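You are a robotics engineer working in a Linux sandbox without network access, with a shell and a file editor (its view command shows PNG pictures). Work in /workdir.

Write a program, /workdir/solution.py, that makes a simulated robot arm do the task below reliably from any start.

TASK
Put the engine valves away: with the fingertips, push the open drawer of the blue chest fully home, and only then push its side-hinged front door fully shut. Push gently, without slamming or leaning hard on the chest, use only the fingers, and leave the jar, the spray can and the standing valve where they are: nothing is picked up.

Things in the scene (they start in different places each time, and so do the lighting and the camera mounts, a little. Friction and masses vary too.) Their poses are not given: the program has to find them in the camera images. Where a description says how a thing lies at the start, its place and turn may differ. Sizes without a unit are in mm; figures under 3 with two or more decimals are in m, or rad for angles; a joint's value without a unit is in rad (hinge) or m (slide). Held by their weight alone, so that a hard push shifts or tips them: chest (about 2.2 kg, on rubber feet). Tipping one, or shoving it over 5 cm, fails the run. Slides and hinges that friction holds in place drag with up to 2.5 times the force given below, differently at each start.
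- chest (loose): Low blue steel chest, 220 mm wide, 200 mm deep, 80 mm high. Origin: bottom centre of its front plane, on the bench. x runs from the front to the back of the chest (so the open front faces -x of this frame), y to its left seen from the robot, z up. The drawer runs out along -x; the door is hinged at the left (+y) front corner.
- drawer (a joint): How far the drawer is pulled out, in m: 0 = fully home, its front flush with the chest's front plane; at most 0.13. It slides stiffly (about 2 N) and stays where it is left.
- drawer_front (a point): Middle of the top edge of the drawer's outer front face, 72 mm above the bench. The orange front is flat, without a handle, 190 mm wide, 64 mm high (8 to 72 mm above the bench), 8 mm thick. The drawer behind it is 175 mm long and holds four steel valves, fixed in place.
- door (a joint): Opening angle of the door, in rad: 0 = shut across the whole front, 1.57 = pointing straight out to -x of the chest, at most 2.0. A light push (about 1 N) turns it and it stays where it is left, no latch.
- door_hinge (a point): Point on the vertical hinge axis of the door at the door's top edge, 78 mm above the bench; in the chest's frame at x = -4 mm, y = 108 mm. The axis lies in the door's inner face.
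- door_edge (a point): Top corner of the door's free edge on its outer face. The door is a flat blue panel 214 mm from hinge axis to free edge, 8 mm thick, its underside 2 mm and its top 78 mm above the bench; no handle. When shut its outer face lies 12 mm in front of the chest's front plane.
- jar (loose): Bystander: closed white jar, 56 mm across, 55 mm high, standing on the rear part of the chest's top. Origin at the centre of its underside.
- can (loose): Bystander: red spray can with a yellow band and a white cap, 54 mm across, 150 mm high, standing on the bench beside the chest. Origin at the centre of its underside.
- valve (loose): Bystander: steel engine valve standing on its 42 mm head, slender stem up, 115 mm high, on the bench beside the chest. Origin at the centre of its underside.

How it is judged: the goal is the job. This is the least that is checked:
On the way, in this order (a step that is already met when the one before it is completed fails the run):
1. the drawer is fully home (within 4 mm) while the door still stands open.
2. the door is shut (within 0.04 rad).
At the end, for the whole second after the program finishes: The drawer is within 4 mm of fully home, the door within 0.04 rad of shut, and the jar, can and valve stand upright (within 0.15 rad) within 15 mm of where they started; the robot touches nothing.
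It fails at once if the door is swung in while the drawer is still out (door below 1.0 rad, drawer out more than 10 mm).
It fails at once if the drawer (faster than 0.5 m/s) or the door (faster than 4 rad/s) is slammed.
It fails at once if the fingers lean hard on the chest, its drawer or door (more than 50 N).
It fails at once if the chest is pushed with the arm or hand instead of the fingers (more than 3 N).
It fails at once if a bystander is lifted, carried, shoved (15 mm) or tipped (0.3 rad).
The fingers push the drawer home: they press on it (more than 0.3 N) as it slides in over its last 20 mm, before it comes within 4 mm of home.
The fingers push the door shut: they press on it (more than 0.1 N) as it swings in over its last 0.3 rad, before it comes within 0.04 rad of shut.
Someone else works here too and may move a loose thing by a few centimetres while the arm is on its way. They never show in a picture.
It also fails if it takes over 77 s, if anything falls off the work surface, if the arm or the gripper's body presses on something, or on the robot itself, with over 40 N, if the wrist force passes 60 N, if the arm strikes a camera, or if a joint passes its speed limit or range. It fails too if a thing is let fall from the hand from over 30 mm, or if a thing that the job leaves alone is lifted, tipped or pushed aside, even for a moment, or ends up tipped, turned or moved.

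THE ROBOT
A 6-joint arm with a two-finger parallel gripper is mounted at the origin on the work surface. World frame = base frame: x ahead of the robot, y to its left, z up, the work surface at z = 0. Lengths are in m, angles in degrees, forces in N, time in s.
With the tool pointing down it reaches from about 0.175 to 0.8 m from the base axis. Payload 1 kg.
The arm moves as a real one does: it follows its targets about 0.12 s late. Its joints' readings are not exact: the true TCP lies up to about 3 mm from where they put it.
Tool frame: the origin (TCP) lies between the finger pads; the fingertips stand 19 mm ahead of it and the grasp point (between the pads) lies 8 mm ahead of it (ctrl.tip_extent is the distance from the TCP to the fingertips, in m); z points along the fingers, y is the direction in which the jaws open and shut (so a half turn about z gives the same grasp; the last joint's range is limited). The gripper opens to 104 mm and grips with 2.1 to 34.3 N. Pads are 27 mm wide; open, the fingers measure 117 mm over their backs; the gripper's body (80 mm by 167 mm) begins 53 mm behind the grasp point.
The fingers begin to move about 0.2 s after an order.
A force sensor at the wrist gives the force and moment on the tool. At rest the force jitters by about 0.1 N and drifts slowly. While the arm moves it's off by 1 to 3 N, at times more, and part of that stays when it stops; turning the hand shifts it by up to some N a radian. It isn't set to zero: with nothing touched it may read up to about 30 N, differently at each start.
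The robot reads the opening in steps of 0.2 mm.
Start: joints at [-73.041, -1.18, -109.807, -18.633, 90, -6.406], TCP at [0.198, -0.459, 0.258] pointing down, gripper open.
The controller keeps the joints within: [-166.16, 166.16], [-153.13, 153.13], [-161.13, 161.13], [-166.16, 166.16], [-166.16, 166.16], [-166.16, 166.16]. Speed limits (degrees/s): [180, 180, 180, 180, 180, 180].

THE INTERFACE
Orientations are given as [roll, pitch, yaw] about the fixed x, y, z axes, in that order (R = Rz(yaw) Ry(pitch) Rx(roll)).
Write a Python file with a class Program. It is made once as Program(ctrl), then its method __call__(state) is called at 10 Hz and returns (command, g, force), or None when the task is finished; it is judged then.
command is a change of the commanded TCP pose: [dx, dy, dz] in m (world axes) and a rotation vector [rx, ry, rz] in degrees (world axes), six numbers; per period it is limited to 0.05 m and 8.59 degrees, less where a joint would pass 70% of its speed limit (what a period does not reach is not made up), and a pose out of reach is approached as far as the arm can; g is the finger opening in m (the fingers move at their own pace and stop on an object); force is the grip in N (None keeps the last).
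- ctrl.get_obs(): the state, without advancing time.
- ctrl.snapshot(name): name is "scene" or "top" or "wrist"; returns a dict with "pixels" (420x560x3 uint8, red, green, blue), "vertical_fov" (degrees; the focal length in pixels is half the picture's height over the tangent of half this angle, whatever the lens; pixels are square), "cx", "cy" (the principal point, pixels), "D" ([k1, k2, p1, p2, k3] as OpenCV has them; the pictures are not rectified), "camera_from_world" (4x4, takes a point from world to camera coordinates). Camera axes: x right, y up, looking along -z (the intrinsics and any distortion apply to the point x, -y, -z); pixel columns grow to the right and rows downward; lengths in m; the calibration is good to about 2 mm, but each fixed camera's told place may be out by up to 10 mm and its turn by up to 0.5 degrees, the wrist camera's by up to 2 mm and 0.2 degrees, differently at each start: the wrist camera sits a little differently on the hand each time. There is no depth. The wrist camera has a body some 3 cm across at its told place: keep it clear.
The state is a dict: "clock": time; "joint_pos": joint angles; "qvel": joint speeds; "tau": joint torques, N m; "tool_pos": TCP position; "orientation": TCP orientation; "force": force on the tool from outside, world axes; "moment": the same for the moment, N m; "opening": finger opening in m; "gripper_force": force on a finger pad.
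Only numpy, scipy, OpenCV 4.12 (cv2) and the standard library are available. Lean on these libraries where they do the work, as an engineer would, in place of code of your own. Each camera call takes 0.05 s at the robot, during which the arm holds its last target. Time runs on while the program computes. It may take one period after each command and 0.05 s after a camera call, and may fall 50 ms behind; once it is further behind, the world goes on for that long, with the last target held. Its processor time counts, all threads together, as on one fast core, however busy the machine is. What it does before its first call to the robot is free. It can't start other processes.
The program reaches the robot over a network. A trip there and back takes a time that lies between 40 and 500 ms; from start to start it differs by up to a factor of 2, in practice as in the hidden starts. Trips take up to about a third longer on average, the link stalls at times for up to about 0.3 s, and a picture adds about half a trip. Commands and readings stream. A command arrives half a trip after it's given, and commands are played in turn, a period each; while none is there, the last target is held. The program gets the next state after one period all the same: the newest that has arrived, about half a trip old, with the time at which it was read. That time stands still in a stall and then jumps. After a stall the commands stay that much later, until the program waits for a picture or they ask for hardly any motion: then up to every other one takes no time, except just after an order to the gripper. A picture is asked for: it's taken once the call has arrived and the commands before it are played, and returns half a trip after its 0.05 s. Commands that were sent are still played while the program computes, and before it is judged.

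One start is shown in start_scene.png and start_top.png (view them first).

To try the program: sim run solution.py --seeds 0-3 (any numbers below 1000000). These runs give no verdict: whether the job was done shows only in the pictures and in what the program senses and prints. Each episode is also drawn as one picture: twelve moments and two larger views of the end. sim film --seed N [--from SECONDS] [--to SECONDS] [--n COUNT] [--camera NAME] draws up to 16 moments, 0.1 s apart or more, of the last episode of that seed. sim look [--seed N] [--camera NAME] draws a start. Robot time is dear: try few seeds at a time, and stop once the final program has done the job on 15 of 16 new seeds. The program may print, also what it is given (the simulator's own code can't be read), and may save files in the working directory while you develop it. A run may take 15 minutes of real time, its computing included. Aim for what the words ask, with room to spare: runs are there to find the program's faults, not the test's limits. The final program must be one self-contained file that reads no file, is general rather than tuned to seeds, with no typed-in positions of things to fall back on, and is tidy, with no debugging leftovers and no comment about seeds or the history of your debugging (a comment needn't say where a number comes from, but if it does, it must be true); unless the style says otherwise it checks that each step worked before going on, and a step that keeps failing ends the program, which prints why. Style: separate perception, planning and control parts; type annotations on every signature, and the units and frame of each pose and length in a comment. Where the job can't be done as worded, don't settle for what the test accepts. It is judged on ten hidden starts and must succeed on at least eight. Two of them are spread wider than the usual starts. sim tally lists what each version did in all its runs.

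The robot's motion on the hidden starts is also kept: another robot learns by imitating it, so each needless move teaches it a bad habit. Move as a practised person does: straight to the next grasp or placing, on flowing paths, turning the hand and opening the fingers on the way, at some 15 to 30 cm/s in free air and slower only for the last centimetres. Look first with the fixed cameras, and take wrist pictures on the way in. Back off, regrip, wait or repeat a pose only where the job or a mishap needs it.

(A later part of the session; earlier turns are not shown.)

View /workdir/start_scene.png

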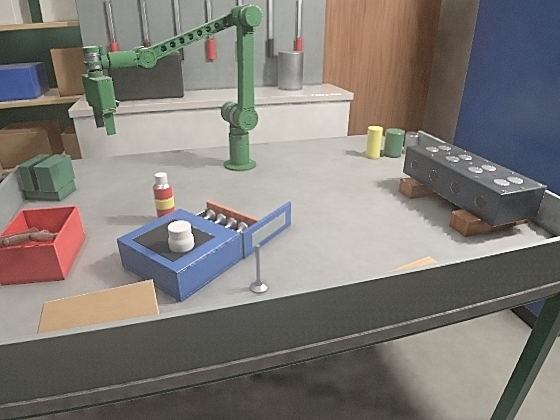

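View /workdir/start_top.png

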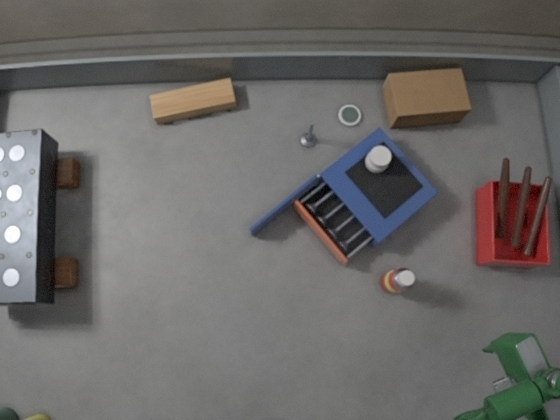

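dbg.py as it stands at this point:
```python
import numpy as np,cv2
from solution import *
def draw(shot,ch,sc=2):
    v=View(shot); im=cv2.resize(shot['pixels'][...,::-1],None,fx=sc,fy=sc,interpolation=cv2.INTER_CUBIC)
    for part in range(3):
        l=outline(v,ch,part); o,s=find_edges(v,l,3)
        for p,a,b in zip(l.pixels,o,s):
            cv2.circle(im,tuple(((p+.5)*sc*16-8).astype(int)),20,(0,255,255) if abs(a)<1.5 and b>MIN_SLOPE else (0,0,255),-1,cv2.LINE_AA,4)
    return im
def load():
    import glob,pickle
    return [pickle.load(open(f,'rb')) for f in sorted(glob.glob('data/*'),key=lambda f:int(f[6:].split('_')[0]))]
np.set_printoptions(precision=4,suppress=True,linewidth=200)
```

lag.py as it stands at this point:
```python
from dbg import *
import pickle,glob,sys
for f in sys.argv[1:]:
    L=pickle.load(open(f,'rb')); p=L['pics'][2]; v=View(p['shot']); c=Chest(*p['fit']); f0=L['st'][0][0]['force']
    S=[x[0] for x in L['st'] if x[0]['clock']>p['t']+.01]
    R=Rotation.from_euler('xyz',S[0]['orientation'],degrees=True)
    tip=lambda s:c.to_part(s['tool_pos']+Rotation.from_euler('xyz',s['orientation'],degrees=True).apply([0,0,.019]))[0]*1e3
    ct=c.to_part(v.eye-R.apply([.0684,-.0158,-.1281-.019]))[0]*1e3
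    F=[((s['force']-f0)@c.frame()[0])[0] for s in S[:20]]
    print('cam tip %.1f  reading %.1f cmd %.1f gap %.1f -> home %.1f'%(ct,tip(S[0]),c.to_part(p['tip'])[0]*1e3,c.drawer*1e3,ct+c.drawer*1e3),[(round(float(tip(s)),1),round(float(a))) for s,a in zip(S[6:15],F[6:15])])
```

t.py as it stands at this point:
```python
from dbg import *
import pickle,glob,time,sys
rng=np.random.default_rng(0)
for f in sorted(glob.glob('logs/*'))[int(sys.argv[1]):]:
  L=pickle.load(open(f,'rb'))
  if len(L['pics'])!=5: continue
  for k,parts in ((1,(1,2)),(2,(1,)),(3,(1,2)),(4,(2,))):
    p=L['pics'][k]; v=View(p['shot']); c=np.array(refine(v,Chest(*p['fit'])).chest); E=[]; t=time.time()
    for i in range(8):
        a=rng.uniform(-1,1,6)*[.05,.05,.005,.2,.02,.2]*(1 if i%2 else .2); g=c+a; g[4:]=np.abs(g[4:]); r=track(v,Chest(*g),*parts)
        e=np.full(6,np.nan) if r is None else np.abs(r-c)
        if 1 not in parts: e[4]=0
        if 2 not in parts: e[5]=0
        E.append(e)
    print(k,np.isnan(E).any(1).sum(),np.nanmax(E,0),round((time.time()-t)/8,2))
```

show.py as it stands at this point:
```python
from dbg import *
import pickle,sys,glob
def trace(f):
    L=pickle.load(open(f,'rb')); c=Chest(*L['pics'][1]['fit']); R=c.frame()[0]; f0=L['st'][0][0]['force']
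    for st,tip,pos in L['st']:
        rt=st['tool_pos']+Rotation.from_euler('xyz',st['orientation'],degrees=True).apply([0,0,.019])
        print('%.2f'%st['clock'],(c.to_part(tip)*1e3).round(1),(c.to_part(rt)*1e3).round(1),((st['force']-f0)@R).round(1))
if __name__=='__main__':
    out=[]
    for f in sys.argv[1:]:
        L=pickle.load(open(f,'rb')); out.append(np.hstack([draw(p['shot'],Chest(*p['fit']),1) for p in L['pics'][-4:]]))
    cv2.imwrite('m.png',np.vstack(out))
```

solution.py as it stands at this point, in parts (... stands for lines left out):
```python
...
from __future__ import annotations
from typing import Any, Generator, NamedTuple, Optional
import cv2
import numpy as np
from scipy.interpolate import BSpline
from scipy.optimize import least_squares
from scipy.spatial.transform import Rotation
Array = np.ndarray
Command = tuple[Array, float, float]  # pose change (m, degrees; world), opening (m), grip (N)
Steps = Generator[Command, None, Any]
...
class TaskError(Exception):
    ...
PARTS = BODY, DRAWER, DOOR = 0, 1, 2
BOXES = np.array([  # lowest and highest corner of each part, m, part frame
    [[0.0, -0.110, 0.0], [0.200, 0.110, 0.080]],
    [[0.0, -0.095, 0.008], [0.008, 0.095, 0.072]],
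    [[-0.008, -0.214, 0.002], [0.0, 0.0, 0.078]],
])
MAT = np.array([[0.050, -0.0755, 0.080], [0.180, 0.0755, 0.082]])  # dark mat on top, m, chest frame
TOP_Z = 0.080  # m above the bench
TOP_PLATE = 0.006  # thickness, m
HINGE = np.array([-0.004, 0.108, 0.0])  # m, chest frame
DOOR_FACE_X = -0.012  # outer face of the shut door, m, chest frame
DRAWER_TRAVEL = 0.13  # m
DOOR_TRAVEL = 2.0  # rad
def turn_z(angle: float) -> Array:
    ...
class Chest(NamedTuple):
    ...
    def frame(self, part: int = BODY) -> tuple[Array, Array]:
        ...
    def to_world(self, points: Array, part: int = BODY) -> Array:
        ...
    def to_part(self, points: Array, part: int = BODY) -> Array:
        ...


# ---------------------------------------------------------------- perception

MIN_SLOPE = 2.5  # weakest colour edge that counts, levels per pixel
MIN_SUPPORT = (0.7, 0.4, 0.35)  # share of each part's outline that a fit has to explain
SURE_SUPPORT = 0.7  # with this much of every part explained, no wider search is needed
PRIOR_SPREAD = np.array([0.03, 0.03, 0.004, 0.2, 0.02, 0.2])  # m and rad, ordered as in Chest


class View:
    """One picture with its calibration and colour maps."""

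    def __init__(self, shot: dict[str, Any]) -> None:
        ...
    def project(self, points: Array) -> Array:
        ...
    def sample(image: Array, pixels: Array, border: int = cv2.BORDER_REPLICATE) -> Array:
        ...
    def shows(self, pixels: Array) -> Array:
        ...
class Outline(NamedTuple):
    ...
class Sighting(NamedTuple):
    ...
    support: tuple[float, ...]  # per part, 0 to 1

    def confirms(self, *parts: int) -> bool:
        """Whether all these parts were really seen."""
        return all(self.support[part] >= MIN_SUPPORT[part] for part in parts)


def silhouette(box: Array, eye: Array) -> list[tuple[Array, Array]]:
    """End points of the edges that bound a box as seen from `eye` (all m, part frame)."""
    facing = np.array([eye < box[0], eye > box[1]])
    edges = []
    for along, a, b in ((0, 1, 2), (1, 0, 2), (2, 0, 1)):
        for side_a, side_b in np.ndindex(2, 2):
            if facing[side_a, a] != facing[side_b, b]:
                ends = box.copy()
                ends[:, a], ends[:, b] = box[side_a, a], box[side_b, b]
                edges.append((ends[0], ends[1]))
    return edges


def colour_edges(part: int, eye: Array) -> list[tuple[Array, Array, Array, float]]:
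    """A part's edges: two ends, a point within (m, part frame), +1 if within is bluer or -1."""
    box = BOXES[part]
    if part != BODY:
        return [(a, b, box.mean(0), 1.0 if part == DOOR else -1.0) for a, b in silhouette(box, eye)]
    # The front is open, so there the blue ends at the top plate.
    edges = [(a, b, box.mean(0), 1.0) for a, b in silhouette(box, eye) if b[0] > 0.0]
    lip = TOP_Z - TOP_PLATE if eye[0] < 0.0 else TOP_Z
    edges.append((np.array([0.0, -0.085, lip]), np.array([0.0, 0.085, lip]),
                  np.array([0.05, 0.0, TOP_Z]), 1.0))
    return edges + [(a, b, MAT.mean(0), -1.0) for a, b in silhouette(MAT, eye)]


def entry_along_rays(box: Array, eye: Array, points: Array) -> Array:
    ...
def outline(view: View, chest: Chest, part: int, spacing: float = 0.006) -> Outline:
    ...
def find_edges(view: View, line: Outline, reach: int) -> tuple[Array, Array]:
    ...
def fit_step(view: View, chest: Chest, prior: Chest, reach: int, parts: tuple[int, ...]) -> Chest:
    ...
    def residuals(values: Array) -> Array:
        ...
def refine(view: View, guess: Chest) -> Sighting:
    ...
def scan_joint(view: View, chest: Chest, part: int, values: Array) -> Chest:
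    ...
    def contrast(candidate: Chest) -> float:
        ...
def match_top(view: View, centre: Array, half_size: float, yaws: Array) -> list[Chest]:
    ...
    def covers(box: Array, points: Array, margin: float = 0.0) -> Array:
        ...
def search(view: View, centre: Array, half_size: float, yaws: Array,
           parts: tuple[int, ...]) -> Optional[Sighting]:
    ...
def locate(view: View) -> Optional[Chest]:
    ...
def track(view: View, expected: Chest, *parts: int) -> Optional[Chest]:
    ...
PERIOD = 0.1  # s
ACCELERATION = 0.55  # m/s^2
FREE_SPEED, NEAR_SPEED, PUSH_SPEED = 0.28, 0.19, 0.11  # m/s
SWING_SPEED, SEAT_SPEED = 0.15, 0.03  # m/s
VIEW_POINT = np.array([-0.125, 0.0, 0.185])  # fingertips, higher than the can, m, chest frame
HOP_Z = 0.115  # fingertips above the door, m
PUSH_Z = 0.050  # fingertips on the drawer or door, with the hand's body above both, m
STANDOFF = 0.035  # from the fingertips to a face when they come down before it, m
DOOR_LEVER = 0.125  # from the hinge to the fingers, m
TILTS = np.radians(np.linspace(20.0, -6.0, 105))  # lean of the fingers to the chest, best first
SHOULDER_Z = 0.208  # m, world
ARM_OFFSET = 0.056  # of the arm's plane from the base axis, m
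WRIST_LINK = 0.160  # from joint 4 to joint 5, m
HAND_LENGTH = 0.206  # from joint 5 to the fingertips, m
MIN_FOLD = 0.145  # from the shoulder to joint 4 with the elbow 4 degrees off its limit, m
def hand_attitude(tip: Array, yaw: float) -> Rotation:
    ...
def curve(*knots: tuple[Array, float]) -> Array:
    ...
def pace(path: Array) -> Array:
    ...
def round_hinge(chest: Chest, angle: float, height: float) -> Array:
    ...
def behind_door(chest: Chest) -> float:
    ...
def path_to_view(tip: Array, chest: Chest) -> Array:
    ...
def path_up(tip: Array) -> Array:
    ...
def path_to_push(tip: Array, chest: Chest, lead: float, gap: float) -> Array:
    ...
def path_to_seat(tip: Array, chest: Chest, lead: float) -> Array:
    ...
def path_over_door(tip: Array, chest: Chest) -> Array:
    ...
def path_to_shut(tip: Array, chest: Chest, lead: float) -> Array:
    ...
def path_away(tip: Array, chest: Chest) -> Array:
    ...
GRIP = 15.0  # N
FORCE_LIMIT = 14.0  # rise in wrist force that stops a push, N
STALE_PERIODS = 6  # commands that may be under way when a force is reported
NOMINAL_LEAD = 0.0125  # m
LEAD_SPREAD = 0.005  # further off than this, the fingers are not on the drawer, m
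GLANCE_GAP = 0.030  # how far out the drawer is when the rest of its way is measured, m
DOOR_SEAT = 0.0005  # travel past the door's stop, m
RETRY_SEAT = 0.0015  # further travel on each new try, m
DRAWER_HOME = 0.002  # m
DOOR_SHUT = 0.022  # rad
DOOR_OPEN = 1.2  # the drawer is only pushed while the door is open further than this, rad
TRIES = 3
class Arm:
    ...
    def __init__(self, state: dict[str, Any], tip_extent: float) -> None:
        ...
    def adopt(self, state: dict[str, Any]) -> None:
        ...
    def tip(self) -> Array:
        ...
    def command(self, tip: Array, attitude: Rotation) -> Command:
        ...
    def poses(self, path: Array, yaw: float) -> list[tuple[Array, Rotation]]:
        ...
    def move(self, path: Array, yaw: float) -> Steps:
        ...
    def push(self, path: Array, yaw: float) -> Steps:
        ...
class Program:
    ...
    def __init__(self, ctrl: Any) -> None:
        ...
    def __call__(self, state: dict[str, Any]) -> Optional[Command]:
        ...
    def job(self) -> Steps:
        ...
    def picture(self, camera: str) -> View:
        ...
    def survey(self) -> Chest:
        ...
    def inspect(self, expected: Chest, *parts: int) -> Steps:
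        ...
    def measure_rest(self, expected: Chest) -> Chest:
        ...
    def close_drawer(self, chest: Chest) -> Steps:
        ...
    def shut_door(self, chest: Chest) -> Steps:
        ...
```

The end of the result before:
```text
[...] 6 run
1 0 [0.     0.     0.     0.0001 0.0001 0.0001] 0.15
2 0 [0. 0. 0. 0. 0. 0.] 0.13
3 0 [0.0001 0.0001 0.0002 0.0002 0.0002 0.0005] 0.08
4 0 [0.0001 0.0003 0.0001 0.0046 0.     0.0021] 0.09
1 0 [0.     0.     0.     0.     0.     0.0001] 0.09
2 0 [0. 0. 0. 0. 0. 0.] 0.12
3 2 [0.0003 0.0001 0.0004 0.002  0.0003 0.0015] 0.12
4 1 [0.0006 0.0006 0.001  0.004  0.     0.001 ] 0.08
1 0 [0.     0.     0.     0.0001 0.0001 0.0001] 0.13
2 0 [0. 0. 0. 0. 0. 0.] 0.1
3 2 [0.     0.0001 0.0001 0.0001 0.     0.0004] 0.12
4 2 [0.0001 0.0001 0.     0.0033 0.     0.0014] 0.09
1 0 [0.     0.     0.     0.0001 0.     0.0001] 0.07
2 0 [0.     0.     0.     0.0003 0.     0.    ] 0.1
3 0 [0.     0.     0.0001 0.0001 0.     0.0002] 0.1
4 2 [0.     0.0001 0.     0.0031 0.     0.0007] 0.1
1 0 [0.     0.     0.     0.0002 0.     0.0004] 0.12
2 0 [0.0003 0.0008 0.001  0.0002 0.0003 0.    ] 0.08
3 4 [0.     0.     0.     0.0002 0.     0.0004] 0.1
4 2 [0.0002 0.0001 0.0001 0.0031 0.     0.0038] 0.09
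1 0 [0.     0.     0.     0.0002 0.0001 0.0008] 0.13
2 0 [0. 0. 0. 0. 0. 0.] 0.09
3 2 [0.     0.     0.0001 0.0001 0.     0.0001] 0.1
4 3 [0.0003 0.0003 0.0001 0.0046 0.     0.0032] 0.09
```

```bash
cd /workdir; python3 - <<'E'
s=open('solution.py').read()
def rep(a,b):
    global s
    assert s.count(a)==1,a
    s=s.replace(a,b)
rep('''def silhouette(box: Array, eye: Array) -> list[tuple[Array, Array]]:
    """End points of the edges that bound a box as seen from `eye` (all m, part frame)."""
    facing = np.array([eye < box[0], eye > box[1]])
''','''def silhouette(box: Array, eye: Array, grazing: float = 0.0) -> list[tuple[Array, Array]]:
    """End points of the edges that bound a box as seen from `eye` (all m, part frame).

    Edges of a face seen at less than `grazing` (rad) are left out.
    """
    slant = np.array([box[0] - eye, eye - box[1]]) / (eye[2] - box[0, 2])
    facing, clear = slant > 0.0, (slant <= 0.0) | (slant > grazing)
''')
rep("if facing[side_a, a] != facing[side_b, b]:","if facing[side_a, a] != facing[side_b, b] and clear[side_a, a] and clear[side_b, b]:")
rep('''        return [(a, b, box.mean(0), 1.0 if part == DOOR else -1.0) for a, b in silhouette(box, eye)]''','''        sign = 1.0 if part == DOOR else -1.0
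        return [(a, b, box.mean(0), sign) for a, b in silhouette(box, eye, GRAZING)]''')
rep("PRIOR_SPREAD = ","GRAZING = 0.18  # a panel seen flatter than this blurs its top and bottom edges together, rad\nPRIOR_SPREAD = ")
open('solution.py','w').write(s)
E
cat > t2.py <<'E'
from dbg import *
import pickle,glob,sys
import solution
for f in sorted(glob.glob('logs/*')+glob.glob('old/*')):
  L=pickle.load(open(f,'rb'))
  if len(L['pics'])!=5: continue
  v=View(L['pics'][0]['shot']); c=locate(v); o=[np.array(c)[4:],np.array(refine(v,c).support).round(2)]
  for k,parts in ((1,(1,2)),(2,(1,)),(3,(1,2)),(4,(2,))):
    v=View(L['pics'][k]['shot'])
    if k==2: c=c._replace(drawer=L['pics'][k]['fit'][4]+.002)
    if k==3: c=c._replace(drawer=0)
    if k==4: c=c._replace(door=0)
    c=track(v,c,*parts); o+=['|',np.array(c)[4:],np.array(refine(v,c).support).round(2)]
  print(*o)
E
python3 t2.py; python3 lag.py logs/*; OMP_NUM_THREADS=1 python3 t.py 0; python3 show.py $(ls logs/* | head -4);  python3 -c "
from show import *
trace('logs/1799214840_7827.pkl')" | tail -n 24
```

View /workdir/m.png

```text
[0.0918 1.5297] [0.99 1.   0.7 ] | [0.094  1.5241] [1.   1.   0.76] | [0.0258 1.5387] [1.   1.   0.53] | [-0.001  1.52 ] [0.94 0.88 1.  ] | [-0.001   0.0086] [1.   0.   0.98]
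[0.0626 1.7273] [1.   1.   0.56] | [0.0661 1.7112] [1.   1.   0.97] | [0.0278 1.7275] [1.   1.   0.58] | [-0.0008  1.7144] [0.97 1.   1.  ] | [-0.0008  0.0074] [1. 0. 1.]
[0.0872 1.8556] [1.   1.   0.64] | [0.0908 1.8469] [1.   1.   0.97] | [0.0278 1.8592] [1.   1.   0.91] | [-0.001   1.8477] [1.   0.96 1.  ] | [-0.001   0.0093] [1. 0. 1.]
[0.1005 1.6625] [0.97 1.   0.97] | [0.1031 1.6516] [1.   1.   0.83] | [0.029  1.6686] [1.   0.97 0.56] | [-0.0017  1.6503] [1. 1. 1.] | [-0.0017  0.0121] [1. 0. 1.]
[0.0682 1.7652] [0.96 0.76 0.97] | [0.0735 1.7592] [1.   1.   0.71] | [0.0279 1.7641] [0.99 1.   0.53] | [-0.0007  1.7616] [0.95 1.   1.  ] | [-0.0007  0.0069] [1.   0.   0.89]
[0.0866 1.738 ] [0.98 1.   0.97] | [0.0899 1.7254] [1.   1.   0.94] | [0.0287 1.7408] [1.   1.   0.56] | [-0.0008  1.7289] [0.81 1.   1.  ] | [-0.0008  0.0081] [1. 0. 1.]
[0.0623 1.6019] [1.   0.68 0.97] | [0.0677 1.5932] [0.99 1.   0.85] | [0.0205 1.6084] [1.   0.97 0.56] | [-0.0009  1.595 ] [0.97 0.94 1.  ] | [0.0009 0.0065] [1.   0.   0.46]
[0.0697 1.6565] [0.95 1.   0.52] | [0.0728 1.6493] [0.99 1.   0.97] | [0.0206 1.6649] [1.   1.   0.53] | [-0.001   1.6469] [0.95 0.97 1.  ] | [0.0011 0.0072] [1.   0.   0.85]
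[0.0756 1.5766] [1.   1.   0.54] | [0.0777 1.5662] [1.   1.   0.83] | [0.0212 1.5913] [1.   0.98 0.56] | [-0.0011  1.5658] [0.97 0.91 1.  ] | [0.0004 0.0049] [1.   0.   0.77]
[0.0918 1.6181] [1.   1.   0.97] | [0.0951 1.6022] [1.   1.   0.94] | [0.0197 1.6279] [1.   1.   0.55] | [-0.0007  1.6039] [0.87 0.97 1.  ] | [0.0007 0.0043] [1.   0.   0.44]
cam tip -40.2  reading -40.1 cmd -41.3 gap 25.8 -> home -14.4 [(-19.9, -3), (-17.4, -3), (-15.6, -3), (-15.3, -9), (-15.3, -9), (-15.2, -9), (-15.5, -4), (-16.0, 0), (-19.3, 1)]
cam tip -41.1  reading -40.3 cmd -41.4 gap 27.7 -> home -13.5 [(-21.4, -4), (-18.4, -4), (-16.2, -4), (-14.6, -4), (-14.3, -13), (-14.2, -14), (-14.2, -14), (-14.4, -8), (-15.1, 1)]
cam tip -40.3  reading -40.2 cmd -41.5 gap 27.8 -> home -12.4 [(-22.6, -3), (-19.0, -2), (-16.2, -3), (-14.5, -3), (-13.5, -4), (-13.3, -8), (-13.3, -8), (-13.3, -7), (-13.8, -1)]
cam tip -41.0  reading -40.9 cmd -41.8 gap 29.0 -> home -12.1 [(-21.6, -4), (-18.0, -3), (-16.1, -3), (-13.6, -4), (-12.9, -9), (-12.8, -11), (-12.8, -11), (-12.8, -8), (-13.3, -1)]
cam tip -40.3  reading -40.2 cmd -40.7 gap 27.9 -> home -12.4 [(-21.3, -4), (-18.4, -2), (-16.1, -4), (-14.8, -3), (-13.5, -8), (-13.4, -11), (-13.3, -12), (-13.4, -10), (-14.7, 1)]
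cam tip -40.6  reading -40.5 cmd -41.4 gap 28.7 -> home -11.9 [(-20.5, -3), (-17.8, -4), (-15.6, -3), (-14.0, -4), (-12.9, -8), (-12.8, -10), (-12.8, -10), (-12.9, -7), (-13.8, 1)]
1 0 [0.0018 0.0003 0.0018 0.0011 0.0012 0.0003] 0.09
2 0 [0. 0. 0. 0. 0. 0.] 0.13
3 0 [0.0001 0.0001 0.0002 0.0004 0.     0.0002] 0.09
4 0 [0.0001 0.0003 0.0001 0.0046 0.     0.0021] 0.12
1 0 [0.     0.     0.     0.     0.     0.0001] 0.08
2 0 [0. 0. 0. 0. 0. 0.] 0.1
3 1 [0.0003 0.0001 0.0003 0.0015 0.0002 0.0016] 0.08
4 1 [0.0006 0.0006 0.001  0.004  0.     0.001 ] 0.08
1 0 [0.     0.     0.     0.0001 0.     0.0002] 0.1
2 0 [0. 0. 0. 0. 0. 0.] 0.13
3 2 [0.     0.0001 0.0001 0.0001 0.     0.0004] 0.16
4 2 [0.0001 0.0001 0.     0.0033 0.     0.0014] 0.12
1 0 [0.     0.     0.     0.0001 0.     0.0004] 0.1
2 0 [0.     0.     0.     0.0003 0.     0.    ] 0.13
3 0 [0.     0.     0.     0.0001 0.     0.0001] 0.13
4 2 [0.     0.0001 0.     0.0031 0.     0.0007] 0.09
1 0 [0.     0.     0.     0.0001 0.     0.0002] 0.1
2 0 [0.0003 0.0008 0.001  0.0002 0.0003 0.    ] 0.11
3 4 [0.002  0.0013 0.0044 0.0004 0.0003 0.002 ] 0.13
4 2 [0.0002 0.0001 0.0001 0.0031 0.     0.0038] 0.11
1 0 [0.     0.     0.     0.0001 0.     0.0002] 0.08
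2 0 [0.     0.     0.     0.0001 0.     0.    ] 0.13
3 3 [0.     0.     0.0001 0.0001 0.     0.0004] 0.14
4 3 [0.0003 0.0003 0.0001 0.0046 0.     0.0032] 0.11
9.93 [-88.1  13.   50. ] [-119.    55.5   49.3] [1.8 1.7 0.3]
10.03 [-76.5   4.1  50. ] [-112.4   43.    49.5] [-0.5  1.8 -1.2]
10.12 [-64.   -3.5  50. ] [-105.5   31.7   49.5] [-0.3  3.6  0.8]
10.21 [-52.6  -8.8  50. ] [-98.1  22.5  49.3] [0.3 4.7 0.6]
10.33 [-44.1 -11.9  50. ] [-84.9  10.3  49.3] [-1.1  2.3 -0.8]
10.40 [-38.  -13.7  50. ] [-76.8   4.3  49.3] [-1.8  3.8 -0.3]
10.53 [-33.5 -14.9  50. ] [-60.3  -5.6  49.4] [-0.8  1.6 -1.1]
10.62 [-30.2 -15.6  50. ] [-51.5  -9.9  49.5] [-1.   2.  -0.3]
10.73 [-27.8 -16.   50. ] [-42.1 -13.5  49.6] [-0.5  0.6 -0.7]
10.82 [-26.7 -16.2  50. ] [-36.8 -15.   49.7] [-0.5  1.5 -0.8]
10.92 [-25.7 -16.4  50. ] [-32.9 -16.   49.7] [-1.   2.1 -0.6]
11.03 [-25.7 -16.4  50. ] [-29.5 -16.6  49.7] [-1.   2.   0.4]
11.13 [-25.7 -16.4  50. ] [-27.6 -16.9  49.7] [-3.4  1.8  1.3]
11.22 [-27.9 -16.4  51.1] [-27.3 -16.9  49.5] [-9.1  0.8  5.4]
11.31 [-34.4 -16.4  54.1] [-27.2 -16.9  49.5] [-10.3   0.7   6.1]
11.43 [-44.9 -16.4  59.7] [-27.2 -16.9  49.4] [-10.8   0.6   6.6]
11.53 [-59.1 -16.4  68.3] [-27.4 -16.9  49.6] [-5.9  1.5  2.2]
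11.61 [-73.6 -16.4  78.4] [-28.5 -18.7  51.5] [ 0.5  0.7 -0. ]
11.72 [-87.6 -16.5  89.4] [-36.2 -20.7  56.4] [ 0.7  1.  -0.3]
11.83 [-100.1  -16.5  100.2] [-48.6 -20.   63.3] [-0.2 -0.5 -0.3]
11.93 [-108.8  -16.5  108.3] [-62.2 -19.7  72.3] [ 0.3 -0.4  1.7]
12.03 [-113.9  -16.5  113.3] [-75.  -19.6  81.8] [ 0.6 -0.7  0.7]
12.13 [-115.7  -16.5  115. ] [-89.5 -19.4  93.6] [ 0.5  0.3 -0.2]
12.22 [-115.7  -16.5  115. ] [-99.  -18.4 101.7] [-0.1  0.  -0.4]
```

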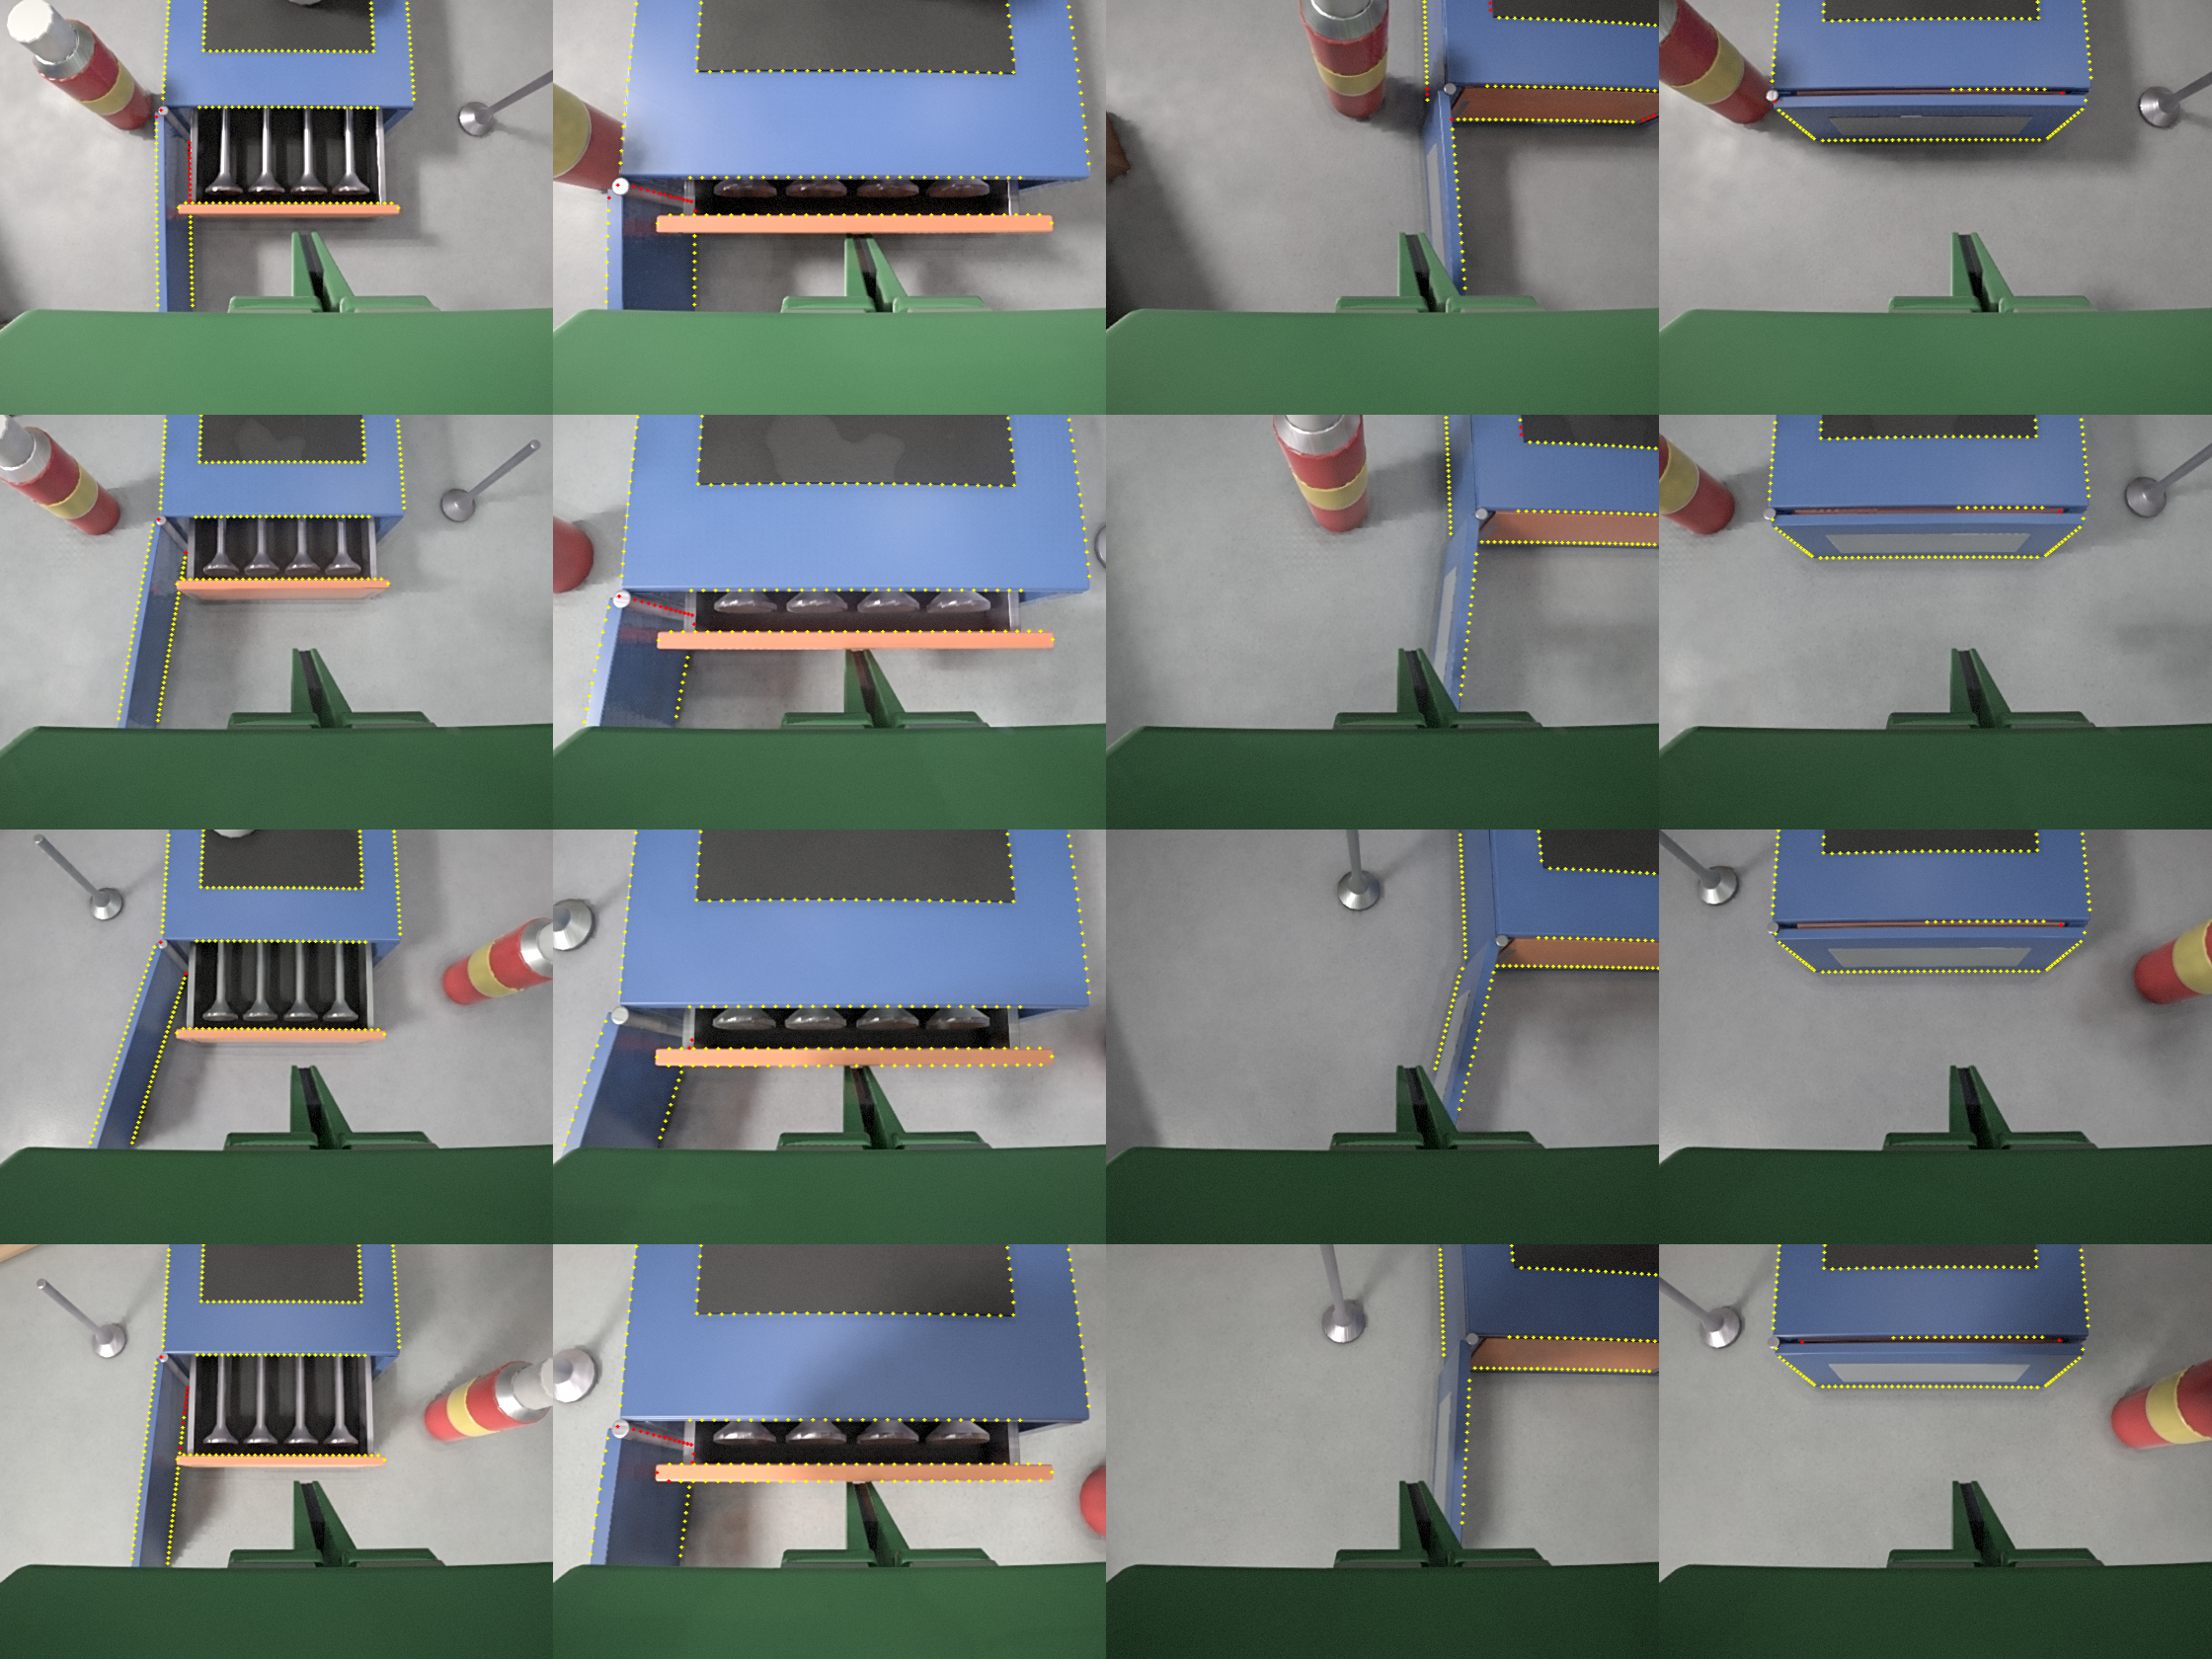

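```bash
cd /workdir; cat > diff.py <<'E'
from dbg import *
import pickle,sys
out=[]
for f in sys.argv[1:]:
    L=pickle.load(open(f,'rb')); c=Chest(*L['pics'][1]['fit']); 
    a=L['pics'][0]['shot']['pixels']; b=L['end']['pixels']
    u,v=View(L['end']).project(c.to_world([0.03,0,.05])).astype(int); v=max(v,110)
    g=lambda x:cv2.cvtColor(x,cv2.COLOR_RGB2GRAY)[v-110:v+90,u-125:u+125]
    out.append(cv2.resize(np.dstack([g(a),g(a),g(b)]),None,fx=2,fy=2,interpolation=cv2.INTER_CUBIC))
    t=np.array([s[0]['clock'] for s in L['st']]); F=np.array([s[0]['force']-L['st'][0][0]['force'] for s in L['st']])@c.frame()[0]
    T=[p['t'] for p in L['pics']]; n=np.linalg.norm(F,axis=1); pk=lambda i:n[(t>T[i]+.01)&(t<=T[i+1])].max().round(1)
    print(f,'top->A',(np.array(c)-L['pics'][0]['fit'])[[0,1,3]],'A->end',(np.array(L['pics'][-1]['fit'])-c)[[0,1,3]],'peaks',[float(pk(i)) for i in range(len(T)-1)])
while len(out)%4: out.append(out[0]*0)
cv2.imwrite('m.png',np.vstack([np.hstack(out[i:i+4]) for i in range(0,len(out),4)]))
E
python3 diff.py old/* logs/*
```

View /workdir/m.png

```text
old/1799214490_4151.pkl top->A [ 0.007  -0.012  -0.0029] A->end [0.0001 0.0002 0.0024] peaks [4.6, 6.5, 16.7, 10.8]
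old/1799214491_4152.pkl top->A [-0.0063 -0.0005  0.0009] A->end [ 0.     -0.      0.0014] peaks [3.5, 5.6, 13.6, 8.8]
old/1799214492_4153.pkl top->A [-0.0111 -0.0019 -0.0068] A->end [-0.0002  0.0002  0.0015] peaks [2.5, 4.9, 17.2, 8.4]
old/1799214492_4155.pkl top->A [-0.0002  0.0059 -0.0066] A->end [0.0001 0.0001 0.0028] peaks [3.1, 8.0, 13.9, 13.0]
logs/1799214840_7826.pkl top->A [-0.0015 -0.0042 -0.0036] A->end [-0.0003 -0.0001  0.0053] peaks [3.5, 4.7, 10.6, 5.0]
logs/1799214840_7827.pkl top->A [ 0.0079 -0.0008 -0.0008] A->end [-0.0002 -0.0002  0.0064] peaks [3.2, 7.4, 18.2, 12.7]
logs/1799214840_7833.pkl top->A [ 0.0027  0.0014 -0.0106] A->end [-0.     -0.0002  0.0069] peaks [4.1, 5.8, 9.6, 3.4]
logs/1799214841_7830.pkl top->A [ 0.0031  0.0015 -0.0089] A->end [ 0.0002 -0.0003  0.0041] peaks [3.3, 5.2, 12.6, 4.1]
logs/1799214858_8855.pkl top->A [-0.0101 -0.0044  0.0039] A->end [-0.0009 -0.0002  0.0016] peaks [3.0, 6.0, 14.1, 8.9]
logs/1799214859_8852.pkl top->A [-0.0005  0.0055 -0.0043] A->end [-0.0003 -0.0005  0.0074] peaks [2.6, 6.7, 11.9, 7.3]
```

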